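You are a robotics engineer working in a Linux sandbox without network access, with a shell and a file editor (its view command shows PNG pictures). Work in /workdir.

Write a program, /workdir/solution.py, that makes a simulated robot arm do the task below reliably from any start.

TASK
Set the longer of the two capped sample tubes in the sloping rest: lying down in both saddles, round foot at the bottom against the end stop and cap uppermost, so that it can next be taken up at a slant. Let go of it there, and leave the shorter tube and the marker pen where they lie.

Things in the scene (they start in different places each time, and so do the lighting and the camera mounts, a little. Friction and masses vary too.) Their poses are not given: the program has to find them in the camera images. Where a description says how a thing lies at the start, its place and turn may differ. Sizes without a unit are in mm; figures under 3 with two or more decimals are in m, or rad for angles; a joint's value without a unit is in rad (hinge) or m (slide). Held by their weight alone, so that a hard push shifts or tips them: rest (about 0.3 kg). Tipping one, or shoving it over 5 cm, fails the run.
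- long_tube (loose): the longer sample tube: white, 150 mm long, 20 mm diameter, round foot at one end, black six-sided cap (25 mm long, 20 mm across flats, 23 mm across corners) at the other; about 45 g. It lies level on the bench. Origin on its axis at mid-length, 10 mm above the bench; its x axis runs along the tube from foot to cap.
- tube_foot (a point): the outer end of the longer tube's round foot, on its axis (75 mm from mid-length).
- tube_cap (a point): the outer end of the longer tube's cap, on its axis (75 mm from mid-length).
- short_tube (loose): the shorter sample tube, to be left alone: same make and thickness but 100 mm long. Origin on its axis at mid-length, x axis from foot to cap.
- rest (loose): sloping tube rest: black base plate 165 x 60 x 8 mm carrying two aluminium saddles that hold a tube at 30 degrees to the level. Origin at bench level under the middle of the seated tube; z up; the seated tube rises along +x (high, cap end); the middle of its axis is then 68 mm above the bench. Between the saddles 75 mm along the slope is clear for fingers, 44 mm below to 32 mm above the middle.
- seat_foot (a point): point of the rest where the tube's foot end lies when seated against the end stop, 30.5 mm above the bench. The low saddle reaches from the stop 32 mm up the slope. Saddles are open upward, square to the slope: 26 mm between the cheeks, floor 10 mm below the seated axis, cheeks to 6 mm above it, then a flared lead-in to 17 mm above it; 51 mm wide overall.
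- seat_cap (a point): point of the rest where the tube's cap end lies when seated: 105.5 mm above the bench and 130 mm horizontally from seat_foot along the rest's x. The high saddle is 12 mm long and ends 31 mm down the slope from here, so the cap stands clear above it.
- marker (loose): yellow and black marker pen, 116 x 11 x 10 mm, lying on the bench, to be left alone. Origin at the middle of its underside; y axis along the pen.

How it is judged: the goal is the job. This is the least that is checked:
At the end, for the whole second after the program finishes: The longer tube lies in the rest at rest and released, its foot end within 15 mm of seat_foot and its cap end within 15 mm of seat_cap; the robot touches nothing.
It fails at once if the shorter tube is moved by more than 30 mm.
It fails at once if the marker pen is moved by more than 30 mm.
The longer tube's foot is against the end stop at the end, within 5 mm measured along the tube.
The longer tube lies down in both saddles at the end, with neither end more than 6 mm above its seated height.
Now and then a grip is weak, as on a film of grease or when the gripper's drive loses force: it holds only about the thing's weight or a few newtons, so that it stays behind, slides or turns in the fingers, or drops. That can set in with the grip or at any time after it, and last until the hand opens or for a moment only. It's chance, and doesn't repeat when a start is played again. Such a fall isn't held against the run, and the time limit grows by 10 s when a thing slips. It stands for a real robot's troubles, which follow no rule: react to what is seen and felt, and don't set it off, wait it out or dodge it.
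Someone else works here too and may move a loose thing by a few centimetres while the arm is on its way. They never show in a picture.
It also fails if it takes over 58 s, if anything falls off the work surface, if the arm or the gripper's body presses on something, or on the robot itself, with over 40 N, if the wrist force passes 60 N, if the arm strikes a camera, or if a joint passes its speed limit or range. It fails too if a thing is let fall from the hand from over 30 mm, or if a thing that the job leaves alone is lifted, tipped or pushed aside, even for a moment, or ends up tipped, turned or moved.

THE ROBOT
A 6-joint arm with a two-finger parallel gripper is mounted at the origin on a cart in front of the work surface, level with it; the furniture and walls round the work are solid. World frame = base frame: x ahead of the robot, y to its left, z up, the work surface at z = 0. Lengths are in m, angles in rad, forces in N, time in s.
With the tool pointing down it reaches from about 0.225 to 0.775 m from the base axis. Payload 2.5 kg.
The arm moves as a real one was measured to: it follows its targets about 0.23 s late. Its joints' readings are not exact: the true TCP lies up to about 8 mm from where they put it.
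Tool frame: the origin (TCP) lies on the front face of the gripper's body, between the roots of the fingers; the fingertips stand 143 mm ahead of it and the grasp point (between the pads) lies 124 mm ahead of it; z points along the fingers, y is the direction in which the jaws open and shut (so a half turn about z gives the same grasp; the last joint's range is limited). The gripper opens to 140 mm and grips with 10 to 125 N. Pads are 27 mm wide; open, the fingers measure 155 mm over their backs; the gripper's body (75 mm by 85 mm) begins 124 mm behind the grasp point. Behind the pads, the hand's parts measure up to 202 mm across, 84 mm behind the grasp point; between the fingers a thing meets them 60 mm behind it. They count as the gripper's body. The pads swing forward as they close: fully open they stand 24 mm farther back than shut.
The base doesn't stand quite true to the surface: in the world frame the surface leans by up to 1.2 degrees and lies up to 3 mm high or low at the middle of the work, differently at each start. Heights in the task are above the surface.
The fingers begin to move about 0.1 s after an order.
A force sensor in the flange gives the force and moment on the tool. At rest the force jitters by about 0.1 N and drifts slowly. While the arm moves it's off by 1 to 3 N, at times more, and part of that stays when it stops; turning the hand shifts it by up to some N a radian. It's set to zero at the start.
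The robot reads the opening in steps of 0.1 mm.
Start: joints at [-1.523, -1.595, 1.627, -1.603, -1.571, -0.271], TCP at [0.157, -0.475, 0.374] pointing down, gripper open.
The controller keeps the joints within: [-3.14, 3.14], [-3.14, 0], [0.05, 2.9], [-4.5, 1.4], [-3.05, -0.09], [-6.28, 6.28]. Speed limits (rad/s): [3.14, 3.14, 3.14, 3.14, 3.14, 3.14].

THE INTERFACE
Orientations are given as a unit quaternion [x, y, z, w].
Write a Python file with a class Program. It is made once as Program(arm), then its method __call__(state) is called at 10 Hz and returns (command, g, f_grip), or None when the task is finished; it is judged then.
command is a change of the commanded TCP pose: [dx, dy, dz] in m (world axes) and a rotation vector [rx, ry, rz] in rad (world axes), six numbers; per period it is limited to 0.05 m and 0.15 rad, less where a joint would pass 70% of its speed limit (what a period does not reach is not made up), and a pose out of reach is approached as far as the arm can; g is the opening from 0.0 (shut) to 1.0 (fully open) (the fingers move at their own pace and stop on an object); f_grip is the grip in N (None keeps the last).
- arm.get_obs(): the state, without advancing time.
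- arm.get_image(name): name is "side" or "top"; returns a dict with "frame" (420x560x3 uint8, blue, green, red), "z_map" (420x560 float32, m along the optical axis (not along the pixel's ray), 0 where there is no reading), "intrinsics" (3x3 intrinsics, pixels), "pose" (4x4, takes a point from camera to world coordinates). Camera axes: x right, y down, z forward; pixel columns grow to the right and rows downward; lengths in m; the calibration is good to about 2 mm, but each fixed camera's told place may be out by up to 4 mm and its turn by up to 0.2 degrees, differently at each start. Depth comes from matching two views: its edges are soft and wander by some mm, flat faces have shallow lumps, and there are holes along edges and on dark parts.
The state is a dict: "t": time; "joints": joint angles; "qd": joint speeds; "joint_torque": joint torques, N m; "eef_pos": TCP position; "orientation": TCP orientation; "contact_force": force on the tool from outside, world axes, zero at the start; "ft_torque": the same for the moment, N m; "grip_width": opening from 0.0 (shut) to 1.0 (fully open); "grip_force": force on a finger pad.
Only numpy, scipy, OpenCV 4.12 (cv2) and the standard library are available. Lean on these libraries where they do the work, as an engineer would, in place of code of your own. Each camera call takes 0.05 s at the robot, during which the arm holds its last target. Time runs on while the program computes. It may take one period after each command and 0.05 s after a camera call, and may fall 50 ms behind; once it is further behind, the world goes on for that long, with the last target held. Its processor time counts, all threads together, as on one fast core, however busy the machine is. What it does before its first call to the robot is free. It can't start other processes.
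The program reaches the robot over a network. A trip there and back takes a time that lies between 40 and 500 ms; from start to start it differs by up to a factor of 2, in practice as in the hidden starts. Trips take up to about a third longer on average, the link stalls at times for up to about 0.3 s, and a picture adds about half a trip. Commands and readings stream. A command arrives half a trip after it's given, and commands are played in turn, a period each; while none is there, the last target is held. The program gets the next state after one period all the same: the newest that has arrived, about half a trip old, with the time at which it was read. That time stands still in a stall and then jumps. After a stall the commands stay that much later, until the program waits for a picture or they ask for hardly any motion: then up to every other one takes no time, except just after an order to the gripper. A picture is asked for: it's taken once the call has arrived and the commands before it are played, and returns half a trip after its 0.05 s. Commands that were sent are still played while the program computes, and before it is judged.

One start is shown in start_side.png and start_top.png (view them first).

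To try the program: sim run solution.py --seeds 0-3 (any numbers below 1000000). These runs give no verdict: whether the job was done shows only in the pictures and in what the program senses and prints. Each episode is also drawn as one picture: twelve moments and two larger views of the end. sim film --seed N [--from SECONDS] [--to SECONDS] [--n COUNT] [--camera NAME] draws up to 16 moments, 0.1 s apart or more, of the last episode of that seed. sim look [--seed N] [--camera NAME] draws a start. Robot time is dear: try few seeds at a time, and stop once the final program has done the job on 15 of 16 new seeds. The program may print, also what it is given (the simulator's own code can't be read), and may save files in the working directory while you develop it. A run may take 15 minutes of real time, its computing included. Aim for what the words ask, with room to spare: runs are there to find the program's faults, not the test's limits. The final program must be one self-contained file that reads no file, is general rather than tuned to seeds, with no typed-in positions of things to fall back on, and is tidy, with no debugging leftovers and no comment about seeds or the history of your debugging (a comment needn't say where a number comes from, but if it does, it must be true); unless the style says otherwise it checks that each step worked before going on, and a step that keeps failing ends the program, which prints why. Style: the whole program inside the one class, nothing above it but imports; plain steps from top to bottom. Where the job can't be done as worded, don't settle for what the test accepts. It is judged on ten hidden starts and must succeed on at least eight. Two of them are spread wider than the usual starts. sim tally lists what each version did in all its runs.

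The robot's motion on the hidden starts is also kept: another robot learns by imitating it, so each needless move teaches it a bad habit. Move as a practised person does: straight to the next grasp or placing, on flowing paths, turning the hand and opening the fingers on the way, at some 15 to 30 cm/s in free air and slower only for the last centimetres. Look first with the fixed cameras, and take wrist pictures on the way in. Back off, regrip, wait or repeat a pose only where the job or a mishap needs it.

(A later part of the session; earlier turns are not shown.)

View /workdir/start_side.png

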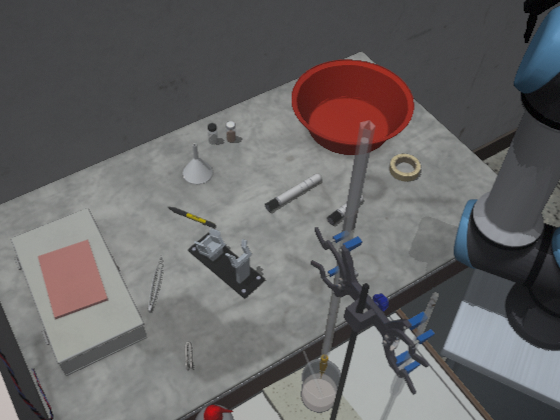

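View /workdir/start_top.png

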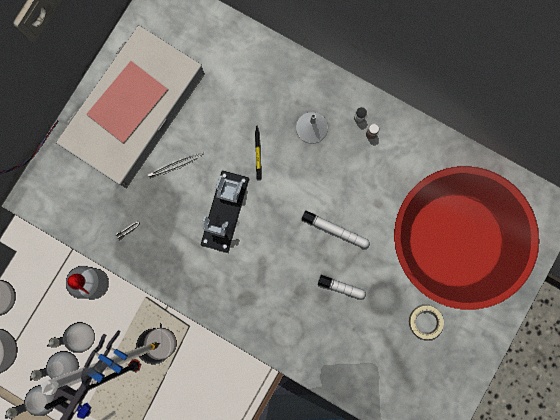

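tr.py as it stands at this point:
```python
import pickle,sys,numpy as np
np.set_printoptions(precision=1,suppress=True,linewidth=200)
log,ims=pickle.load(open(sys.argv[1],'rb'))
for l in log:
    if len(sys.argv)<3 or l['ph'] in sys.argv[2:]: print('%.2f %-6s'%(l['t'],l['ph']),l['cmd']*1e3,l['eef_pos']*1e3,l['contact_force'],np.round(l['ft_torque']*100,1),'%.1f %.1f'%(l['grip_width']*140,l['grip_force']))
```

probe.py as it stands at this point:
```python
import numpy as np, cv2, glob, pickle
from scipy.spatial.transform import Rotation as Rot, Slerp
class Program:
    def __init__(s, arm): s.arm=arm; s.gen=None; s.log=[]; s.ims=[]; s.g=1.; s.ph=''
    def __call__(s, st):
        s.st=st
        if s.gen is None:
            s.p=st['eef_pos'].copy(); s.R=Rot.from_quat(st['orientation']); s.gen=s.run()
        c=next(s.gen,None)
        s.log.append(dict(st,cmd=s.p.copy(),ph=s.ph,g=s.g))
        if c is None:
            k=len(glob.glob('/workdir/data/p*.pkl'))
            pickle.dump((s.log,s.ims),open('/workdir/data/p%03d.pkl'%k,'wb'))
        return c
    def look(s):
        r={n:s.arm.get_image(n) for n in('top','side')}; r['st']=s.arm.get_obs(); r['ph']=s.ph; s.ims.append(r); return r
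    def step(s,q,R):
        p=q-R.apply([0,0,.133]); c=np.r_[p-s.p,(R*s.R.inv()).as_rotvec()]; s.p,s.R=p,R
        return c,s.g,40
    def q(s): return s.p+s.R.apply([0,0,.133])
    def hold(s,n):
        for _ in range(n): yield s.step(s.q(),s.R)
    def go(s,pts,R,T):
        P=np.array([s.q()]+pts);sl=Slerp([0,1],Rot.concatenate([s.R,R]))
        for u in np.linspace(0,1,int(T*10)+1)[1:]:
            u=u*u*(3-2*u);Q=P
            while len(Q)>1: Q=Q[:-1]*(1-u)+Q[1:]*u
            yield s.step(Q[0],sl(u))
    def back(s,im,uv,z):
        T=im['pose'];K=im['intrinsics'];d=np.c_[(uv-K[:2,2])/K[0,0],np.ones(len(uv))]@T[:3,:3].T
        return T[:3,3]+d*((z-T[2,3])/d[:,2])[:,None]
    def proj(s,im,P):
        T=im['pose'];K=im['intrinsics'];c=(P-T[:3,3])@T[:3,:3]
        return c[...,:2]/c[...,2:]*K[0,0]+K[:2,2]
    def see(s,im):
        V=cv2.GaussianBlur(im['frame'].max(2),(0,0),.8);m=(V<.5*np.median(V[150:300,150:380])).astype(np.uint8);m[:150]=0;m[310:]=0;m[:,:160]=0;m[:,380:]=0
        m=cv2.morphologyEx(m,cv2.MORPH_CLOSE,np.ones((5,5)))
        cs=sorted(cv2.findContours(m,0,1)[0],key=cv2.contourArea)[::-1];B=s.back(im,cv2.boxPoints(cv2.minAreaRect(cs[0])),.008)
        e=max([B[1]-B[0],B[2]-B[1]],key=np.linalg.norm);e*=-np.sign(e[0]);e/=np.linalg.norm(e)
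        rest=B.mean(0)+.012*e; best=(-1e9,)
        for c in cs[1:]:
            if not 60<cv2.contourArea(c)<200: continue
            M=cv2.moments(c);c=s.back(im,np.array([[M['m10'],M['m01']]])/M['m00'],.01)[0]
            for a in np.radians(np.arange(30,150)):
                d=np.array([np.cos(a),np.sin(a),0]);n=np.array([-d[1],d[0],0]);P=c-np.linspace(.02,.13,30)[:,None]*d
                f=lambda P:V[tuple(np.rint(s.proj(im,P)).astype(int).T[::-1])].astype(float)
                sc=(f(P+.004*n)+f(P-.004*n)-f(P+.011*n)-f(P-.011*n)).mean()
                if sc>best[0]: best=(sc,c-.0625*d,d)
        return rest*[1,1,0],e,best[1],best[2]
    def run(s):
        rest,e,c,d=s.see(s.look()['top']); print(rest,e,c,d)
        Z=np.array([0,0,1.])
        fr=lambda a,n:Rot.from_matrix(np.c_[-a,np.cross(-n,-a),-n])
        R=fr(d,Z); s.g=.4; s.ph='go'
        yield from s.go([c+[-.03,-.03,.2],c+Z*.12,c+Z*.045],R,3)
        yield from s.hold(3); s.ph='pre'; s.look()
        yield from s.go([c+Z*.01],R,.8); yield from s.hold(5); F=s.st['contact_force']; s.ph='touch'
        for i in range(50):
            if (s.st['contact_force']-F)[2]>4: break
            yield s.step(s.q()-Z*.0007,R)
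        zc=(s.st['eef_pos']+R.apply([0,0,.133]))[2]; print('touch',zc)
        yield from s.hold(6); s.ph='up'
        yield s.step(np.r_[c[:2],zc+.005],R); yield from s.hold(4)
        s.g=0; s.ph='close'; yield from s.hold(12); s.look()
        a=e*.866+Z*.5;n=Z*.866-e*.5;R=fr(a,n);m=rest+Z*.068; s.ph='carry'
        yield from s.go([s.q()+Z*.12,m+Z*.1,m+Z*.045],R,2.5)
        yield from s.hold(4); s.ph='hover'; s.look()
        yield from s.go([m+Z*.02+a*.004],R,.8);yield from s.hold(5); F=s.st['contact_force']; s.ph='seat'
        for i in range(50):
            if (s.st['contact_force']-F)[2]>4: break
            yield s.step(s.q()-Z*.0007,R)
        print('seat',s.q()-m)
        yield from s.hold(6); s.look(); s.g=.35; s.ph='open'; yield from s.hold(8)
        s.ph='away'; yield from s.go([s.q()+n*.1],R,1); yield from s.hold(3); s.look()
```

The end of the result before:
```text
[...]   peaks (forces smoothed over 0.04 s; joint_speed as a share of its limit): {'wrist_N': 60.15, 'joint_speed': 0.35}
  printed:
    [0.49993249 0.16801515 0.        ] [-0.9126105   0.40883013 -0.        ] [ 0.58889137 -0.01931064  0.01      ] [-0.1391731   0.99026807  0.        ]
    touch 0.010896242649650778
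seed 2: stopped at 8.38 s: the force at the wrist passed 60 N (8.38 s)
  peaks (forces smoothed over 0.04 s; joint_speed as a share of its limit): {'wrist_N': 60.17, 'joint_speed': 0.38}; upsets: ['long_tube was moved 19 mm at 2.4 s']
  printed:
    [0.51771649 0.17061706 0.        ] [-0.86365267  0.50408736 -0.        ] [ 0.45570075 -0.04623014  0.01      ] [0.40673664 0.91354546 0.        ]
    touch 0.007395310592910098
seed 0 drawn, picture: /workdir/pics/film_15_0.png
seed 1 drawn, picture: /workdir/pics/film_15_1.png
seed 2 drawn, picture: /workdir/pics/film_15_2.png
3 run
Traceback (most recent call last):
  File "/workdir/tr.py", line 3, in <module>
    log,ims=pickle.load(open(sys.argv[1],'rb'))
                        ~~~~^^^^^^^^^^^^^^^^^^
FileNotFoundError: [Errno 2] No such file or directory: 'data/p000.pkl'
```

```bash
cd /workdir; python3 - <<'E'
s=open('probe.py').read()
s=s.replace("""        if c is None:
            k=len(glob.glob('/workdir/data/p*.pkl'))
            pickle.dump((s.log,s.ims),open('/workdir/data/p%03d.pkl'%k,'wb'))
""","""        if c is None:
            pickle.dump((s.log,s.ims),open('/workdir/data/p%s.pkl'%s.id,'wb'))
        open('/workdir/data/p%s.txt'%s.id,'a').write('%.2f %s %s %s %s %.1f\\n'%(st['t'],s.ph,(s.p*1e3).round(1),(st['eef_pos']*1e3).round(1),st['contact_force'].round(1),st['grip_width']*140))
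""").replace("print(rest,e,c,d)","print(rest,e,c,d); s.id='%d'%(rest[0]*1e3)")
s=s.replace("s.go([c+Z*.01],R,.8)","s.go([c+Z*.009],R,.8)").replace("s.go([c+Z*.009],R,.8)","s.go([c+Z*.008],R,.8)")
s=s.replace("range(50)","range(90)").replace("Z*.0007","Z*.0003").replace("[2]>4","[2]>2.5").replace("yield from s.hold(6); s.ph='up'","s.ph='up'").replace("zc+.005","zc+.004")
s=s.replace("yield from s.hold(6); s.look(); s.g=.35","yield s.step(s.q()+Z*.002,R); yield from s.hold(6); s.look(); s.g=.35")
open('probe.py','w').write(s)
E
sim run probe.py --seeds 1; cat data/p*.txt
```

```text
seed 1: ran (24.87 s)
  peaks (forces smoothed over 0.04 s; joint_speed as a share of its limit): {'wrist_N': 33.15, 'joint_speed': 0.35}
  printed:
    [0.49993249 0.16801515 0.        ] [-0.9126105   0.40883013 -0.        ] [ 0.58889137 -0.01931064  0.01      ] [-0.1391731   0.99026807  0.        ]
    touch 0.01101880459479912
    seat [-0.00316128  0.00141619  0.0118    ]
seed 1 drawn, picture: /workdir/pics/film_16_1.png
1 run
0.00 go [ 160.6 -470.7  374. ] [ 156.7 -474.8  374.3] [0. 0. 0.] 140.0
0.63 go [ 171.9 -458.7  373.1] [ 156.7 -474.8  374.3] [-0.1  0.2 -0.1] 140.0
0.73 go [ 189.6 -440.   371.6] [ 156.7 -474.8  374.3] [-0.   0.1  0. ] 140.0
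0.84 go [ 212.7 -415.5  369.4] [ 156.9 -474.6  374.3] [-0.  -0.4  0.3] 139.1
0.90 go [ 240.1 -386.6  366.6] [ 157.5 -473.9  374.2] [-0.3 -0.2 -0.2] 126.0
1.05 go [ 270.5 -354.5  363. ] [ 164.5 -466.7  373.6] [-1.5 -1.3  0.4] 88.6
1.15 go [ 302.8 -320.4  358.7] [ 175.5 -455.5  372.8] [-1.8 -1.3 -1.3] 63.5
1.22 go [ 335.8 -285.4  353.6] [ 185.7 -445.2  371.9] [-1.1 -0.8 -0. ] 56.1
1.36 go [ 368.7 -250.8  347.7] [ 215.5 -415.2  369.3] [-0.3 -0.6  0.6] 56.0
1.44 go [ 400.4 -217.2  341.1] [ 237.3 -393.2  367.1] [ 1.4  0.1 -0.9] 56.0
1.55 go [ 430.4 -185.7  333.6] [ 268.6 -361.3  363.5] [-0.6  0.4  0.3] 56.0
1.66 go [ 458.  -156.6  325.5] [ 301.3 -327.6  359.1] [-1.   1.2 -0.9] 56.0
1.74 go [ 482.9 -130.4  316.7] [ 327.5 -300.5  355.1] [-1.6  0.  -0.8] 56.0
1.85 go [ 504.8 -107.3  307.3] [ 361.8 -264.7  349.1] [0.5 0.5 2.8] 56.0
1.93 go [523.6 -87.5 297.5] [ 385.2 -240.1  344.4] [ 0.8 -0.2  0.6] 56.0
2.06 go [539.5 -70.9 287.4] [ 424.7 -198.   335.1] [-1.4  0.3  0.2] 56.0
2.14 go [552.5 -57.2 277.1] [ 447.5 -173.4  328.7] [ 0.   2.1 -0.3] 56.0
2.26 go [562.8 -46.4 266.7] [ 476.7 -141.8  318.8] [1.3 1.  0.1] 56.0
2.36 go [570.8 -38.  256.4] [ 498.7 -117.8  309.7] [-0.3  0.1  0.8] 56.0
2.46 go [576.9 -31.7 246.4] [517.8 -96.9 300.1] [-0.4 -0.1 -0.1] 56.0
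2.52 go [581.2 -27.2 236.8] [527.3 -86.3 294.5] [-0.5  0.1  1.4] 56.0
2.60 go [584.3 -24.1 227.6] [539.5 -73.  286.3] [-0.8  0.4  0.4] 56.0
2.76 go [586.3 -22.  219.2] [558.1 -52.7 270.2] [-1.  -0.5  1.5] 56.0
2.85 go [587.5 -20.7 211.5] [566.2 -43.8 260.8] [ 0.  -0.4  0.4] 56.0
2.96 go [588.3 -20.  204.7] [573.7 -35.8 249.9] [-1.6 -0.7  0.3] 56.0
3.06 go [588.6 -19.6 199. ] [578.7 -30.3 240.2] [-0.8 -0.9 -0.2] 56.0
3.16 go [588.8 -19.4 194.3] [582.4 -26.4 230.9] [-0.1 -1.   0. ] 56.0
3.25 go [588.9 -19.3 190.9] [584.7 -23.8 223. ] [-0.1  0.2 -0.6] 56.0
3.36 go [588.9 -19.3 188.7] [586.6 -21.8 214.5] [-1.7 -0.3 -0.1] 56.0
3.43 go [588.9 -19.3 188. ] [587.4 -20.9 209.2] [-0.7 -0.6  0.5] 56.0
3.56 go [588.9 -19.3 188. ] [588.3 -20.  201.6] [-1.1 -0.7 -0.3] 56.0
3.66 go [588.9 -19.3 188. ] [588.6 -19.7 196.9] [-1.2 -0.6 -0.5] 56.0
3.76 go [588.9 -19.3 188. ] [588.8 -19.5 193.2] [-0.8 -0.3 -0.6] 56.0
3.85 pre [588.9 -19.3 186.4] [588.8 -19.4 190.8] [-0.8 -0.2 -0.2] 56.0
4.62 pre [588.9 -19.3 182.2] [588.9 -19.3 188. ] [-1.1 -0.5  0. ] 56.0
4.73 pre [588.9 -19.3 176.3] [588.9 -19.3 188. ] [-1.2 -0.6 -0. ] 56.0
4.83 pre [588.9 -19.3 169.5] [588.9 -19.3 187.9] [-1.  -0.2  0.1] 56.0
4.93 pre [588.9 -19.3 162.7] [588.9 -19.3 187.1] [-1.3 -0.6  0.4] 56.0
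5.04 pre [588.9 -19.3 156.8] [588.9 -19.3 184.7] [-1.3 -0.3  0.9] 56.0
5.14 pre [588.9 -19.3 152.6] [589.  -19.3 180.8] [-0.6 -0.7  1. ] 56.0
5.22 pre [588.9 -19.3 151. ] [588.9 -19.3 176.5] [-0.8 -0.1  0.4] 56.0
5.32 pre [588.9 -19.3 151. ] [589.  -19.3 171.5] [-1.2 -0.6  0.9] 56.0
5.43 pre [588.9 -19.3 151. ] [589.  -19.3 164.6] [-0.8 -0.9 -0.3] 56.0
5.53 pre [588.9 -19.3 151. ] [588.9 -19.3 159.2] [-0.5 -0.4  0.5] 56.0
5.62 pre [588.9 -19.3 151. ] [588.9 -19.3 155.5] [-1.4 -0.4  0. ] 56.0
5.74 pre [588.9 -19.3 151. ] [588.9 -19.3 152.8] [-1.2 -0.3  0.2] 56.0
5.83 touch [588.9 -19.3 150.7] [588.9 -19.3 151.9] [-0.9 -1.   0.4] 56.0
5.94 touch [588.9 -19.3 150.4] [588.9 -19.3 151.3] [-1.3 -0.4  0.4] 56.0
6.04 touch [588.9 -19.3 150.1] [588.9 -19.3 151.1] [-1.1 -0.7  0.4] 56.0
6.13 touch [588.9 -19.3 149.8] [588.9 -19.3 151.1] [-1.  -0.4  0.4] 56.0
6.22 touch [588.9 -19.3 149.5] [588.9 -19.3 151. ] [-1.1 -0.3  0.4] 56.0
6.33 touch [588.9 -19.3 149.2] [588.9 -19.3 150.8] [-1.2 -0.4  0.2] 56.0
6.44 touch [588.9 -19.3 148.9] [588.9 -19.3 150.5] [-1.2 -0.3  0.2] 56.0
6.54 touch [588.9 -19.3 148.6] [588.9 -19.3 150.2] [-1.3 -0.4  0.2] 56.0
6.63 touch [588.9 -19.3 148.3] [588.9 -19.3 150. ] [-0.9 -0.4  0.2] 56.0
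6.68 touch [588.9 -19.3 148. ] [588.9 -19.3 149.8] [-1.2 -0.5  0.1] 56.0
6.83 touch [588.9 -19.3 147.7] [588.9 -19.3 149.4] [-1.  -0.3  0.6] 56.0
6.94 touch [588.9 -19.3 147.4] [588.9 -19.3 149. ] [-0.7 -0.1  0.3] 56.0
7.03 touch [588.9 -19.3 147.1] [588.9 -19.3 148.8] [-1.  -0.4  0.5] 56.0
7.14 touch [588.9 -19.3 146.8] [588.9 -19.3 148.4] [-0.8 -0.6  0.4] 56.0
7.22 touch [588.9 -19.3 146.5] [588.9 -19.3 148.2] [-0.9 -0.2  0.4] 56.0
7.33 touch [588.9 -19.3 146.2] [588.9 -19.3 147.9] [-1.  -0.7  0.4] 56.0
7.42 touch [588.9 -19.3 145.9] [588.9 -19.3 147.6] [-1.3 -0.8  0.3] 56.0
7.53 touch [588.9 -19.3 145.6] [588.9 -19.3 147.3] [-1.2 -0.6 -0. ] 56.0
7.64 touch [588.9 -19.3 145.3] [588.9 -19.3 146.9] [-1.1 -0.8  0.4] 56.0
7.73 touch [588.9 -19.3 145. ] [588.9 -19.3 146.7] [-1.  -0.5  0.6] 56.0
7.83 touch [588.9 -19.3 144.7] [588.9 -19.3 146.4] [-1.  -0.6  0.5] 56.0
7.93 touch [588.9 -19.3 144.4] [588.9 -19.3 146.1] [-0.8 -0.6  0.6] 56.0
8.03 touch [588.9 -19.3 144.1] [588.9 -19.3 145.8] [-1.  -0.5  0.4] 56.0
8.12 touch [588.9 -19.3 143.8] [588.9 -19.3 145.5] [-0.5 -0.7  0.6] 56.0
8.24 touch [588.9 -19.3 143.5] [588.9 -19.3 145.1] [-1.1 -0.5  0.5] 56.0
8.34 touch [588.9 -19.3 143.2] [588.9 -19.3 144.8] [-0.5 -0.8  0.5] 56.0
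8.44 touch [588.9 -19.3 142.9] [588.9 -19.3 144.5] [-1.2 -0.4  0.3] 56.0
8.54 touch [588.9 -19.3 142.6] [588.9 -19.3 144.2] [-1.1 -0.4  0.3] 56.0
8.63 up [588.9 -19.3 148. ] [588.9 -19.3 144. ] [-2.2 -0.1  3.9] 56.0
8.73 up [588.9 -19.3 148. ] [588.9 -19.3 144. ] [-3.8  0.4  8.4] 56.0
8.84 up [588.9 -19.3 148. ] [588.9 -19.3 143.9] [-5.9  0.9 13.9] 56.1
8.94 up [588.9 -19.3 148. ] [588.9 -19.3 143.9] [-7.4  1.1 16.8] 56.1
9.03 up [588.9 -19.3 148. ] [588.9 -19.3 144.2] [-1.  -0.8 -0.3] 56.0
9.08 close [588.9 -19.3 148. ] [588.9 -19.3 145.1] [-0.8 -0.8  0.1] 56.0
9.23 close [588.9 -19.3 148. ] [588.9 -19.3 147. ] [-0.8 -0.3  0.3] 56.0
9.34 close [588.9 -19.3 148. ] [588.9 -19.3 147.6] [-1.2 -0.5 -0.1] 56.0
9.43 close [588.9 -19.3 148. ] [588.9 -19.3 147.8] [-0.9 -0.3 -0.2] 56.0
9.54 close [588.9 -19.3 148. ] [588.9 -19.3 148. ] [-0.9 -0.3 -0.3] 39.9
9.63 close [588.9 -19.3 148. ] [588.9 -19.3 148. ] [-4.3  0.5 13. ] 17.6
9.72 close [588.9 -19.3 148. ] [589.  -19.3 148.2] [-0.6 -0.5  2.1] 17.2
9.82 close [588.9 -19.3 148. ] [589.  -19.3 148.2] [-0.9 -0.5  2. ] 17.2
9.93 close [588.9 -19.3 148. ] [588.9 -19.3 148. ] [-1.1 -0.4  0.1] 19.3
10.00 close [588.9 -19.3 148. ] [588.9 -19.3 148. ] [-1.  -0.5 -0. ] 19.4
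10.10 close [588.9 -19.3 148. ] [588.9 -19.3 148. ] [-1.3 -0.4 -0.1] 19.4
10.24 close [588.9 -19.3 148. ] [588.9 -19.3 148. ] [-1.  -0.5  0.2] 19.4
10.34 carry [589.1 -19.6 149.7] [588.9 -19.3 148. ] [-0.9 -0.4  0. ] 19.4
11.12 carry [589.6 -20.2 154.5] [588.9 -19.3 148. ] [-0.9 -0.5  0.1] 19.4
11.23 carry [590.3 -20.7 161.9] [588.9 -19.3 148. ] [-1.1 -0.7  0.2] 19.4
11.32 carry [590.8 -20.7 171.4] [588.9 -19.4 148.1] [-0.8 -0.5 -0.8] 19.4
11.43 carry [591.  -19.4 182.4] [588.9 -19.5 149. ] [-0.7 -0.5 -1.4] 19.4
11.53 carry [590.7 -16.6 194.4] [589.3 -19.8 151.8] [-0.8 -1.2 -1.2] 19.4
11.63 carry [589.7 -11.6 206.6] [589.7 -20.2 156.4] [-1.3 -0.7 -0.5] 19.4
11.72 carry [587.9  -4.4 218.6] [590.4 -20.4 162.9] [-1.4 -1.4  7.3] 13.2
11.80 carry [585.3   5.1 229.9] [590.8 -20.2 169.5] [-0.3 -0.4 -0.9] 0.1
11.88 carry [582.   16.7 239.9] [590.9 -19.5 176.5] [-0.8 -0.5 -0.3] 0.0
11.97 carry [578.3  30.  248.5] [590.8 -17.2 187.3] [ 0.3 -2.2 -0.5] 0.0
12.12 carry [574.2  44.6 255.2] [589.7 -10.8 204.6] [ 1.5 -0.6 -1.8] 0.0
12.22 carry [570.   59.7 259.9] [588.1  -4.1 215.8] [0.6 0.1 0.2] 0.0
12.32 carry [566.1  74.7 262.7] [585.8   4.8 226.6] [ 2.3 -1.  -1.8] 0.0
12.43 carry [562.6  89.  263.5] [582.5  16.7 237.2] [ 1.9 -1.2 -1.1] 0.0
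12.53 carry [559.7 102.  262.4] [579.   29.5 245.7] [ 1.9 -0.2 -1.1] 0.0
12.62 carry [557.7 113.3 259.7] [575.7  41.  251.4] [ 3.2  0.5 -1.2] 0.0
12.70 carry [556.5 122.5 255.8] [572.4  53.  255.9] [ 2.3  0.6 -0.1] 0.0
12.82 carry [556.2 129.6 251. ] [567.9  70.  260. ] [ 3.8  1.2 -2. ] 0.0
12.89 carry [556.5 134.6 245.7] [565.3  80.6 261.3] [ 4.2  1.4 -2.4] 0.0
13.03 carry [557.3 137.8 240.4] [561.3  98.  261. ] [ 2.9  2.6 -2.3] 0.0
13.12 carry [558.5 139.6 235.6] [559.1 109.3 259. ] [ 4.4  3.5 -2.2] 0.0
13.21 carry [559.5 140.5 231.7] [557.9 117.3 256.3] [ 4.6  3.1 -2. ] 0.0
13.33 carry [560.3 140.8 229.1] [557.  126.7 251.1] [ 4.9  3.6 -3.7] 0.0
13.43 carry [560.6 140.8 228.2] [556.9 131.3 247.4] [ 4.8  3.3 -4.1] 0.0
13.53 carry [560.6 140.8 228.2] [557.4 135.1 242.9] [ 4.7  3.7 -4.6] 0.0
13.60 carry [560.6 140.8 228.2] [557.9 137.1 239.5] [ 4.5  3.6 -3.8] 0.0
13.72 carry [560.6 140.8 228.2] [559.  139.2 234.5] [ 4.6  4.3 -4.5] 0.0
13.83 carry [560.6 140.8 228.2] [559.8 140.1 231.3] [ 5.2  4.2 -4.5] 0.0
13.93 hover [560.5 140.9 227.2] [560.2 140.5 229.7] [ 4.6  4.7 -4.4] 0.0
14.72 hover [560.1 141.  224.6] [560.6 140.8 228.2] [ 4.5  4.5 -3.8] 0.0
14.84 hover [559.6 141.3 220.9] [560.6 140.8 228.2] [ 4.7  4.6 -3.7] 0.0
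14.91 hover [559.  141.5 216.7] [560.6 140.8 228.2] [ 4.5  4.6 -3.7] 0.0
15.03 hover [558.5 141.8 212.5] [560.6 140.9 227.7] [ 4.7  4.2 -3.6] 0.0
15.14 hover [558.  142.  208.8] [560.4 140.9 226.2] [ 4.7  4.1 -3.5] 0.0
15.24 hover [557.6 142.2 206.2] [560.  141.1 223.7] [ 4.9  4.8 -4.2] 0.0
15.33 hover [557.5 142.2 205.2] [559.6 141.3 220.8] [ 4.7  4.3 -4.2] 0.0
15.38 hover [557.5 142.2 205.2] [559.4 141.4 219.1] [ 5.2  4.  -3.6] 0.0
15.53 hover [557.5 142.2 205.2] [558.7 141.7 213.8] [ 7.   2.8 11.6] -0.0
15.64 hover [557.5 142.2 205.2] [558.5 141.8 212. ] [ 6.5 -0.9 18.6] -0.0
15.74 hover [557.5 142.2 205.2] [557.8 142.  208. ] [ 4.4  5.2 -4.7] -0.0
15.82 hover [557.5 142.2 205.2] [557.6 142.1 206.6] [ 4.7  4.6 -4.6] -0.0
15.94 seat [557.5 142.2 204.9] [557.5 142.2 205.7] [ 4.7  4.5 -3.9] -0.0
16.04 seat [557.5 142.2 204.6] [557.5 142.2 205.4] [ 4.2  4.5 -4.2] -0.0
16.11 seat [557.5 142.2 204.3] [557.5 142.2 205.3] [ 4.2  4.  -3.8] -0.0
16.24 seat [557.5 142.2 204. ] [557.5 142.2 205.2] [ 4.2  4.5 -3.6] -0.0
16.33 seat [557.5 142.2 203.7] [557.5 142.2 205.1] [ 4.5  4.5 -3.8] -0.0
16.43 seat [557.5 142.2 203.4] [557.5 142.2 204.9] [ 4.4  4.4 -3.7] -0.0
16.51 seat [557.5 142.2 203.1] [557.5 142.2 204.7] [ 4.3  4.2 -3.9] -0.0
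16.64 seat [557.5 142.2 202.8] [557.5 142.2 204.4] [ 4.8  4.6 -3.8] -0.0
16.74 seat [557.5 142.2 202.5] [557.5 142.2 204.1] [ 4.6  4.7 -3.6] -0.0
16.78 seat [557.5 142.2 202.2] [557.5 142.2 203.9] [ 4.2  4.4 -3.9] -0.0
16.93 seat [557.5 142.2 201.9] [557.5 142.2 203.5] [ 4.6  4.6 -3.9] -0.0
17.04 seat [557.5 142.2 201.6] [557.5 142.2 203.2] [ 4.3  4.2 -3.9] -0.0
17.12 seat [557.5 142.2 201.3] [557.5 142.2 202.9] [ 4.4  4.8 -3.6] -0.0
17.23 seat [557.5 142.2 201. ] [557.5 142.2 202.6] [ 4.6  4.6 -3.6] -0.0
17.33 seat [557.5 142.2 200.7] [557.5 142.2 202.3] [ 4.2  4.6 -4.2] -0.0
17.42 seat [557.5 142.2 200.4] [557.5 142.2 202.1] [ 4.5  4.8 -4. ] 0.0
17.52 seat [557.5 142.2 200.1] [557.5 142.2 201.8] [ 4.9  4.5 -4. ] -0.0
17.64 seat [557.5 142.2 199.8] [557.5 142.2 201.4] [ 4.6  4.7 -4.1] -0.0
17.73 seat [557.5 142.2 199.5] [557.5 142.2 201.2] [ 4.7  4.8 -3.9] -0.0
17.84 seat [557.5 142.2 199.2] [557.5 142.2 200.8] [ 4.6  5.1 -3.8] -0.0
17.92 seat [557.5 142.2 198.9] [557.5 142.2 200.6] [ 5.   5.  -3.8] -0.0
18.03 seat [557.5 142.2 198.6] [557.5 142.2 200.3] [ 4.6  4.7 -3.8] -0.0
18.13 seat [557.5 142.2 198.3] [557.5 142.2 200. ] [ 4.5  4.8 -3.8] -0.0
18.23 seat [557.5 142.2 198. ] [557.5 142.2 199.7] [ 4.5  4.4 -3.7] -0.0
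18.29 seat [557.5 142.2 197.7] [557.5 142.2 199.5] [ 4.7  4.3 -3.9] -0.0
18.44 seat [557.5 142.2 197.4] [557.5 142.2 199. ] [ 4.5  4.6 -3.4] -0.0
18.52 seat [557.5 142.2 197.1] [557.5 142.2 198.8] [ 4.4  4.6 -3.5] -0.0
18.64 seat [557.5 142.2 196.8] [557.5 142.2 198.4] [ 4.8  4.4 -3.6] -0.0
18.74 seat [557.5 142.2 196.5] [557.5 142.2 198.1] [ 4.6  4.5 -3.9] -0.0
18.84 seat [557.5 142.2 196.2] [557.5 142.2 197.8] [ 4.6  4.6 -3.9] -0.0
18.94 seat [557.5 142.2 195.9] [557.5 142.2 197.5] [ 4.7  4.1 -3.8] -0.0
19.04 seat [557.5 142.2 195.6] [557.5 142.2 197.2] [ 4.8  4.  -4.1] -0.0
19.12 seat [557.5 142.2 195.3] [557.5 142.3 197. ] [ 4.5  4.3 -4.1] -0.0
19.22 seat [557.5 142.2 195. ] [557.5 142.2 196.8] [ 5.   3.8 -1.7] -0.0
19.32 seat [557.5 142.2 197. ] [557.5 142.2 196.6] [ 5.   3.8 -0.2] -0.0
19.44 seat [557.5 142.2 197. ] [557.5 142.2 196.3] [ 5.3  4.3 -4.4] -0.0
19.54 seat [557.5 142.2 197. ] [557.5 142.2 195.8] [ 4.6  3.8 -3.9] -0.0
19.64 seat [557.5 142.2 197. ] [557.5 142.2 195.5] [ 4.6  4.  -3.8] -0.0
19.73 seat [557.5 142.2 197. ] [557.4 142.2 195.5] [ 4.4  4.6 -4.3] -0.0
19.82 seat [557.5 142.2 197. ] [557.5 142.2 196.1] [ 4.7  4.2 -4.1] -0.0
19.93 seat [557.5 142.2 197. ] [557.5 142.2 196.6] [ 4.9  4.2 -4.8] -0.0
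20.03 open [557.5 142.2 197. ] [557.5 142.2 196.8] [ 4.6  4.3 -4.1] -0.0
20.82 open [557.5 142.2 197. ] [557.5 142.2 197. ] [ 4.6  4.5 -4.3] -0.0
20.92 open [557.5 142.2 197. ] [557.5 142.2 197. ] [ 4.4  4.4 -4.5] -0.0
21.02 open [557.5 142.2 197. ] [557.5 142.2 197. ] [ 4.6  4.2 -4.4] 0.9
21.13 open [557.5 142.2 197. ] [557.5 142.2 197. ] [ 4.6  4.4 -4.3] 26.6
21.19 open [557.5 142.2 197. ] [557.5 142.2 197. ] [ 4.9  4.  -4.4] 41.1
21.33 open [557.5 142.2 197. ] [557.5 142.2 197. ] [ 4.7  4.1 -4.4] 49.0
21.43 open [557.5 142.2 197. ] [557.5 142.2 197. ] [ 4.9  4.  -4.5] 49.0
21.52 away [558.7 141.7 199.4] [557.5 142.2 197. ] [ 4.9  4.  -4.5] 49.0
21.63 away [562.2 140.1 206. ] [557.5 142.2 197. ] [ 5.   3.9 -4.3] 49.0
21.73 away [567.3 137.8 215.7] [557.5 142.2 197. ] [ 4.9  3.8 -4.4] 49.0
21.79 away [573.5 135.  227.5] [557.5 142.2 197. ] [ 4.9  4.3 -4.7] 49.0
21.91 away [580.3 132.  240.3] [557.7 142.1 197.4] [ 4.2  4.  -5.1] 49.0
22.03 away [587.  129.  253.1] [559.3 141.4 200.3] [ 4.6  4.9 -6. ] 49.0
22.12 away [593.2 126.2 264.9] [561.6 140.4 204.7] [ 4.7  5.1 -5.8] 49.0
22.23 away [598.3 123.9 274.6] [566.6 138.2 214. ] [ 5.2  4.8 -4.8] 49.0
22.32 away [601.8 122.4 281.2] [571.2 136.2 222.5] [ 4.9  3.8 -4.7] 49.0
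22.39 away [603.1 121.8 283.6] [575.8 134.2 231.1] [ 4.6  4.9 -4.7] 49.0
22.52 away [603.1 121.8 283.6] [584.3 130.4 247.1] [ 4.4  4.1 -4. ] 49.0
22.63 away [603.1 121.8 283.6] [590.8 127.5 259.4] [ 4.3  3.9 -3.9] 49.0
22.72 away [603.1 121.8 283.6] [595.1 125.6 267.6] [ 4.5  3.7 -4. ] 49.0
22.82 away [603.1 121.8 283.6] [599.2 123.7 275.6] [ 5.1  4.5 -3.9] 49.0
```

View /workdir/pics/film_16_1.png

```bash
cd /workdir; cat > shots.py <<'E'
import pickle,sys,numpy as np,cv2
log,ims=pickle.load(open(sys.argv[1],'rb'))
cv2.imwrite('v.png',np.vstack([np.hstack([cv2.resize(r[n]['frame'][a:a+200,b:b+280],None,fx=2.5,fy=2.5,interpolation=cv2.INTER_CUBIC) for n,a,b in(('top',110,150),('side',110,130))]) for r in ims[1:4]]))
E
python3 shots.py data/p499.pkl; python3 tr.py data/p499.pkl close carry | head -22
```

View /workdir/v.png

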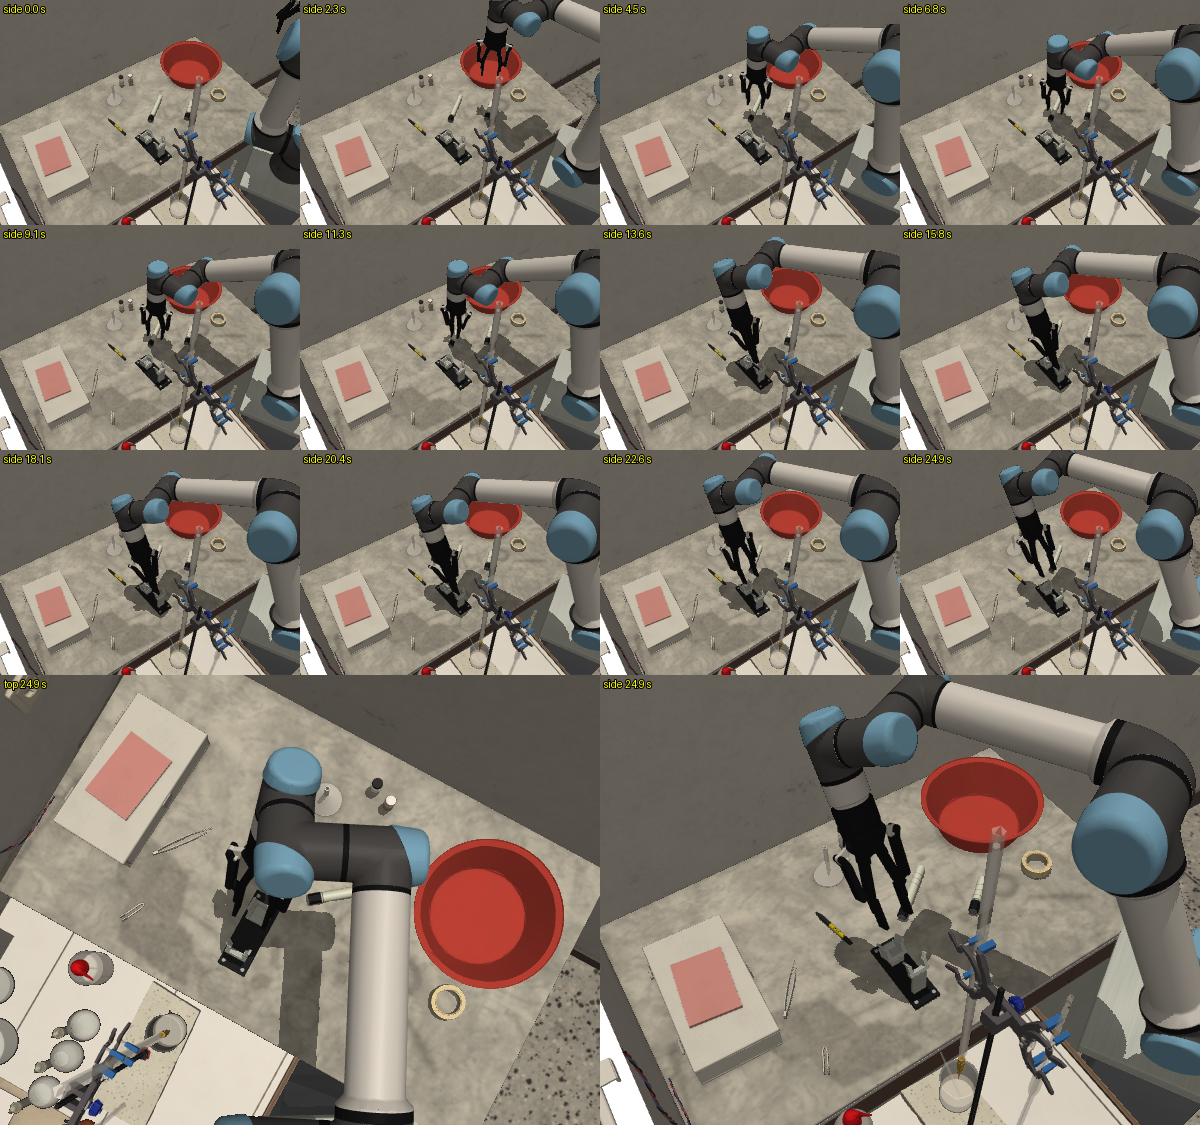

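```text
9.08 close  [588.9 -19.3 148. ] [588.9 -19.3 145.1] [-0.8 -0.8  0.1] [-1.6 -0.3 -1.5] 56.0 0.0
9.23 close  [588.9 -19.3 148. ] [588.9 -19.3 147. ] [-0.8 -0.3  0.3] [ 0.1 -0.5 -0.5] 56.0 0.0
9.34 close  [588.9 -19.3 148. ] [588.9 -19.3 147.6] [-1.2 -0.5 -0.1] [-0.1 -0.1 -1.9] 56.0 0.0
9.43 close  [588.9 -19.3 148. ] [588.9 -19.3 147.8] [-0.9 -0.3 -0.2] [-0.8 -0.6 -1.6] 56.0 0.0
9.54 close  [588.9 -19.3 148. ] [588.9 -19.3 148. ] [-0.9 -0.3 -0.3] [-0.6 -0.4 -1.8] 39.9 0.0
9.63 close  [588.9 -19.3 148. ] [588.9 -19.3 148. ] [-4.3  0.5 13. ] [ 37.6 102.3  -1.6] 17.6 32.9
9.72 close  [588.9 -19.3 148. ] [589.  -19.3 148.2] [-0.6 -0.5  2.1] [ 2.3 -2.8 -1.7] 17.2 40.2
9.82 close  [588.9 -19.3 148. ] [589.  -19.3 148.2] [-0.9 -0.5  2. ] [-3.  -1.   1.6] 17.2 40.2
9.93 close  [588.9 -19.3 148. ] [588.9 -19.3 148. ] [-1.1 -0.4  0.1] [-1.4 -4.3 -2.7] 19.3 9.3
10.00 close  [588.9 -19.3 148. ] [588.9 -19.3 148. ] [-1.  -0.5 -0. ] [ 0.2 -0.7 -1.2] 19.4 7.3
10.10 close  [588.9 -19.3 148. ] [588.9 -19.3 148. ] [-1.3 -0.4 -0.1] [-1.   1.1 -2.7] 19.4 7.2
10.24 close  [588.9 -19.3 148. ] [588.9 -19.3 148. ] [-1.  -0.5  0.2] [-0.3 -1.2 -2.1] 19.4 7.2
10.34 carry  [589.1 -19.6 149.7] [588.9 -19.3 148. ] [-0.9 -0.4  0. ] [-0.1 -1.3 -2.2] 19.4 7.2
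11.12 carry  [589.6 -20.2 154.5] [588.9 -19.3 148. ] [-0.9 -0.5  0.1] [-0.1  0.2 -1.5] 19.4 7.2
11.23 carry  [590.3 -20.7 161.9] [588.9 -19.3 148. ] [-1.1 -0.7  0.2] [ 0.3  0.6 -2.5] 19.4 7.2
11.32 carry  [590.8 -20.7 171.4] [588.9 -19.4 148.1] [-0.8 -0.5 -0.8] [-0.8  0.8 -0.6] 19.4 7.1
11.43 carry  [591.  -19.4 182.4] [588.9 -19.5 149. ] [-0.7 -0.5 -1.4] [-2.   1.1 -1.2] 19.4 7.0
11.53 carry  [590.7 -16.6 194.4] [589.3 -19.8 151.8] [-0.8 -1.2 -1.2] [-1.  -1.7 -0.9] 19.4 6.7
11.63 carry  [589.7 -11.6 206.6] [589.7 -20.2 156.4] [-1.3 -0.7 -0.5] [-1.6 -5.  -1.4] 19.4 5.0
11.72 carry  [587.9  -4.4 218.6] [590.4 -20.4 162.9] [-1.4 -1.4  7.3] [-4.8 18.9 -2.4] 13.2 6.3
11.80 carry  [585.3   5.1 229.9] [590.8 -20.2 169.5] [-0.3 -0.4 -0.9] [-5.1 -6.  -1.2] 0.1 0.0
11.88 carry  [582.   16.7 239.9] [590.9 -19.5 176.5] [-0.8 -0.5 -0.3] [-7.7 -8.8  0.7] 0.0 0.0
```

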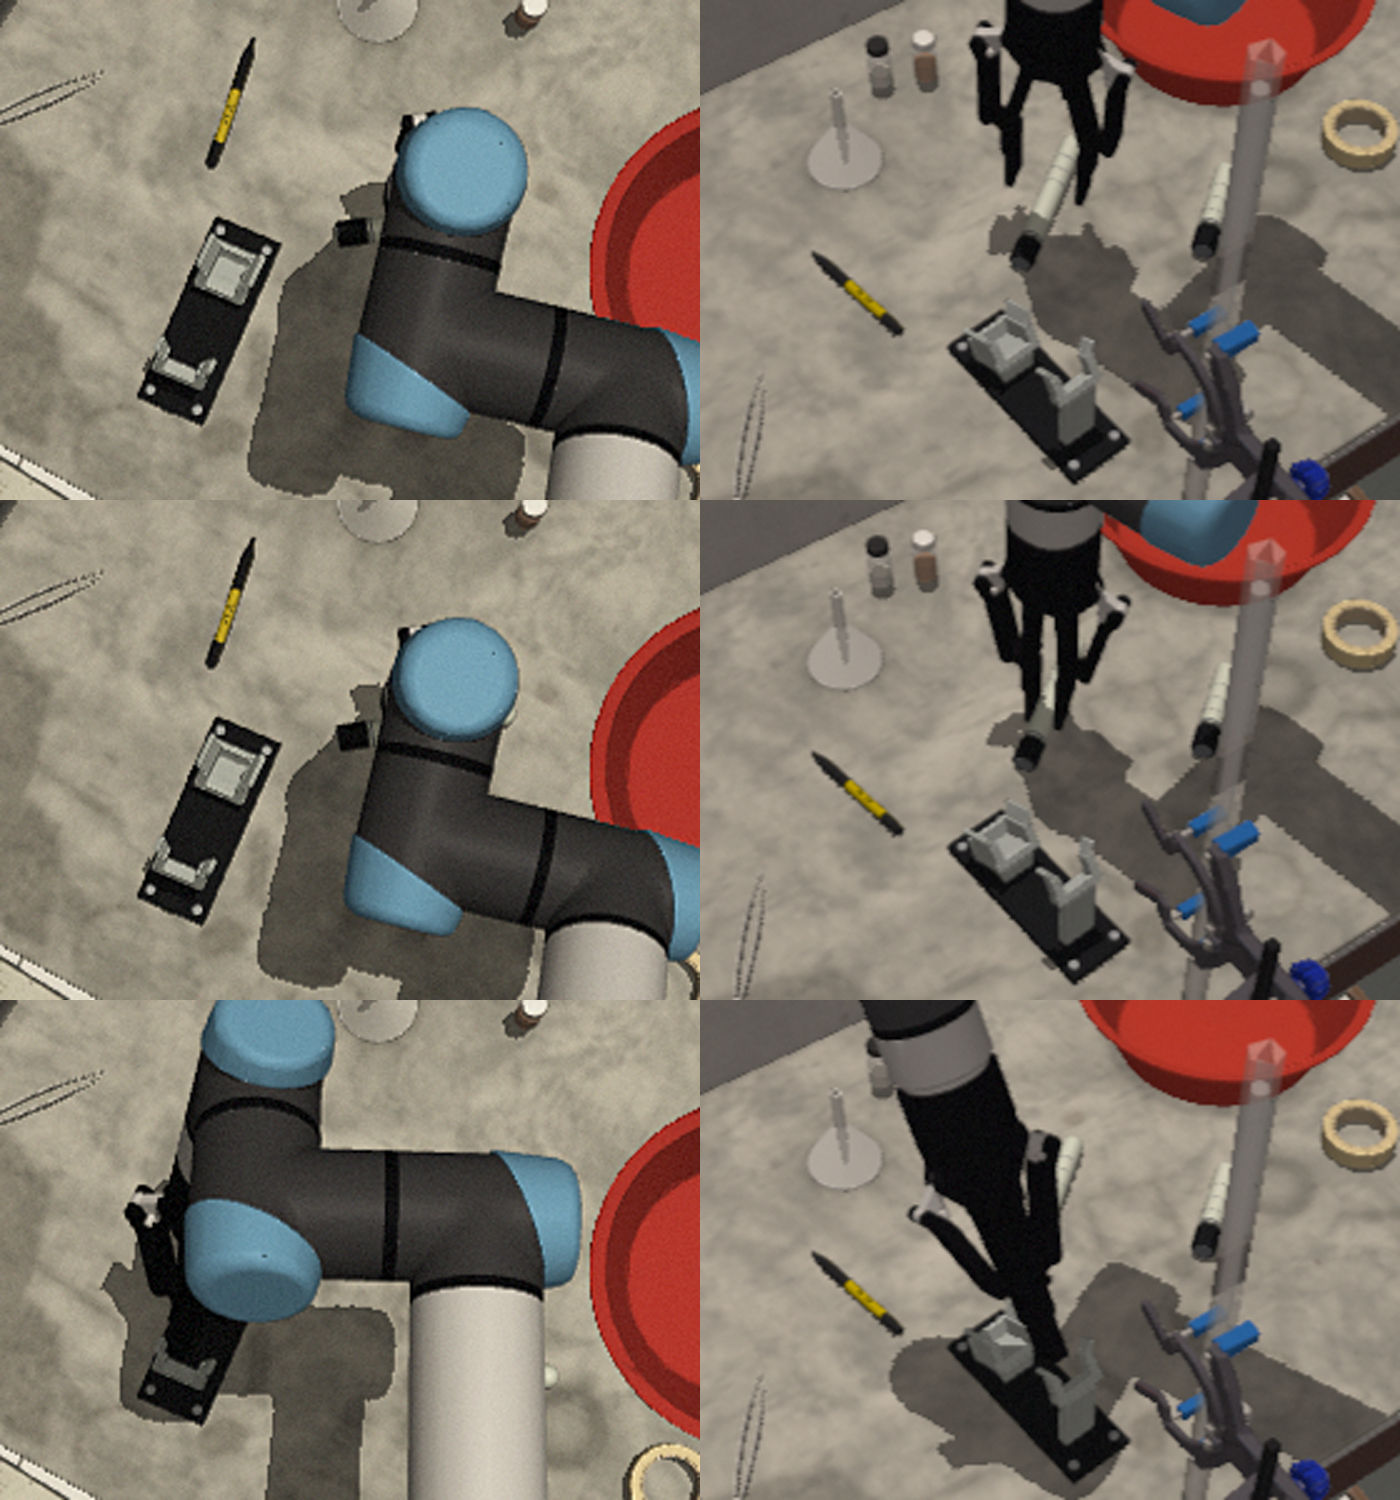

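```bash
cd /workdir; cat > v3.py <<'E'
import pickle,sys,numpy as np,cv2,glob
log,ims=pickle.load(open('data/p499.pkl','rb'))
def H(im):
    z=im['z_map'];K=im['intrinsics'];T=im['pose'];v,u=np.mgrid[:420,:560]
    P=np.stack([(u-K[0,2])/K[0,0]*z,(v-K[1,2])/K[1,1]*z,z],-1)@T[:3,:3].T+T[:3,3]
    h=cv2.applyColorMap(np.clip((P[...,2]+.015)/.2*255,0,255).astype(np.uint8),cv2.COLORMAP_TURBO); h[z==0]=255;return h
a=np.vstack([np.hstack([cv2.resize(H(r[n])[a:a+200,b:b+280],None,fx=2.5,fy=2.5,interpolation=0) for n,a,b in(('top',110,150),('side',110,130))]) for r in (ims[1],ims[3])])
fs=sorted(glob.glob('data/g*.pkl'))
t=[]
for i in (4,5,10,11):
    d=pickle.load(open(fs[i],'rb'))
    t.append(np.vstack([cv2.resize(d['top'][0]['frame'][170:310,270:390],(350,408),interpolation=2),cv2.resize(d['side'][0]['frame'][130:270,245:365],(350,408),interpolation=2)]))
cv2.imwrite('v.png',np.vstack([a,np.hstack(t)]))
E
python3 v3.py
```

View /workdir/v.png

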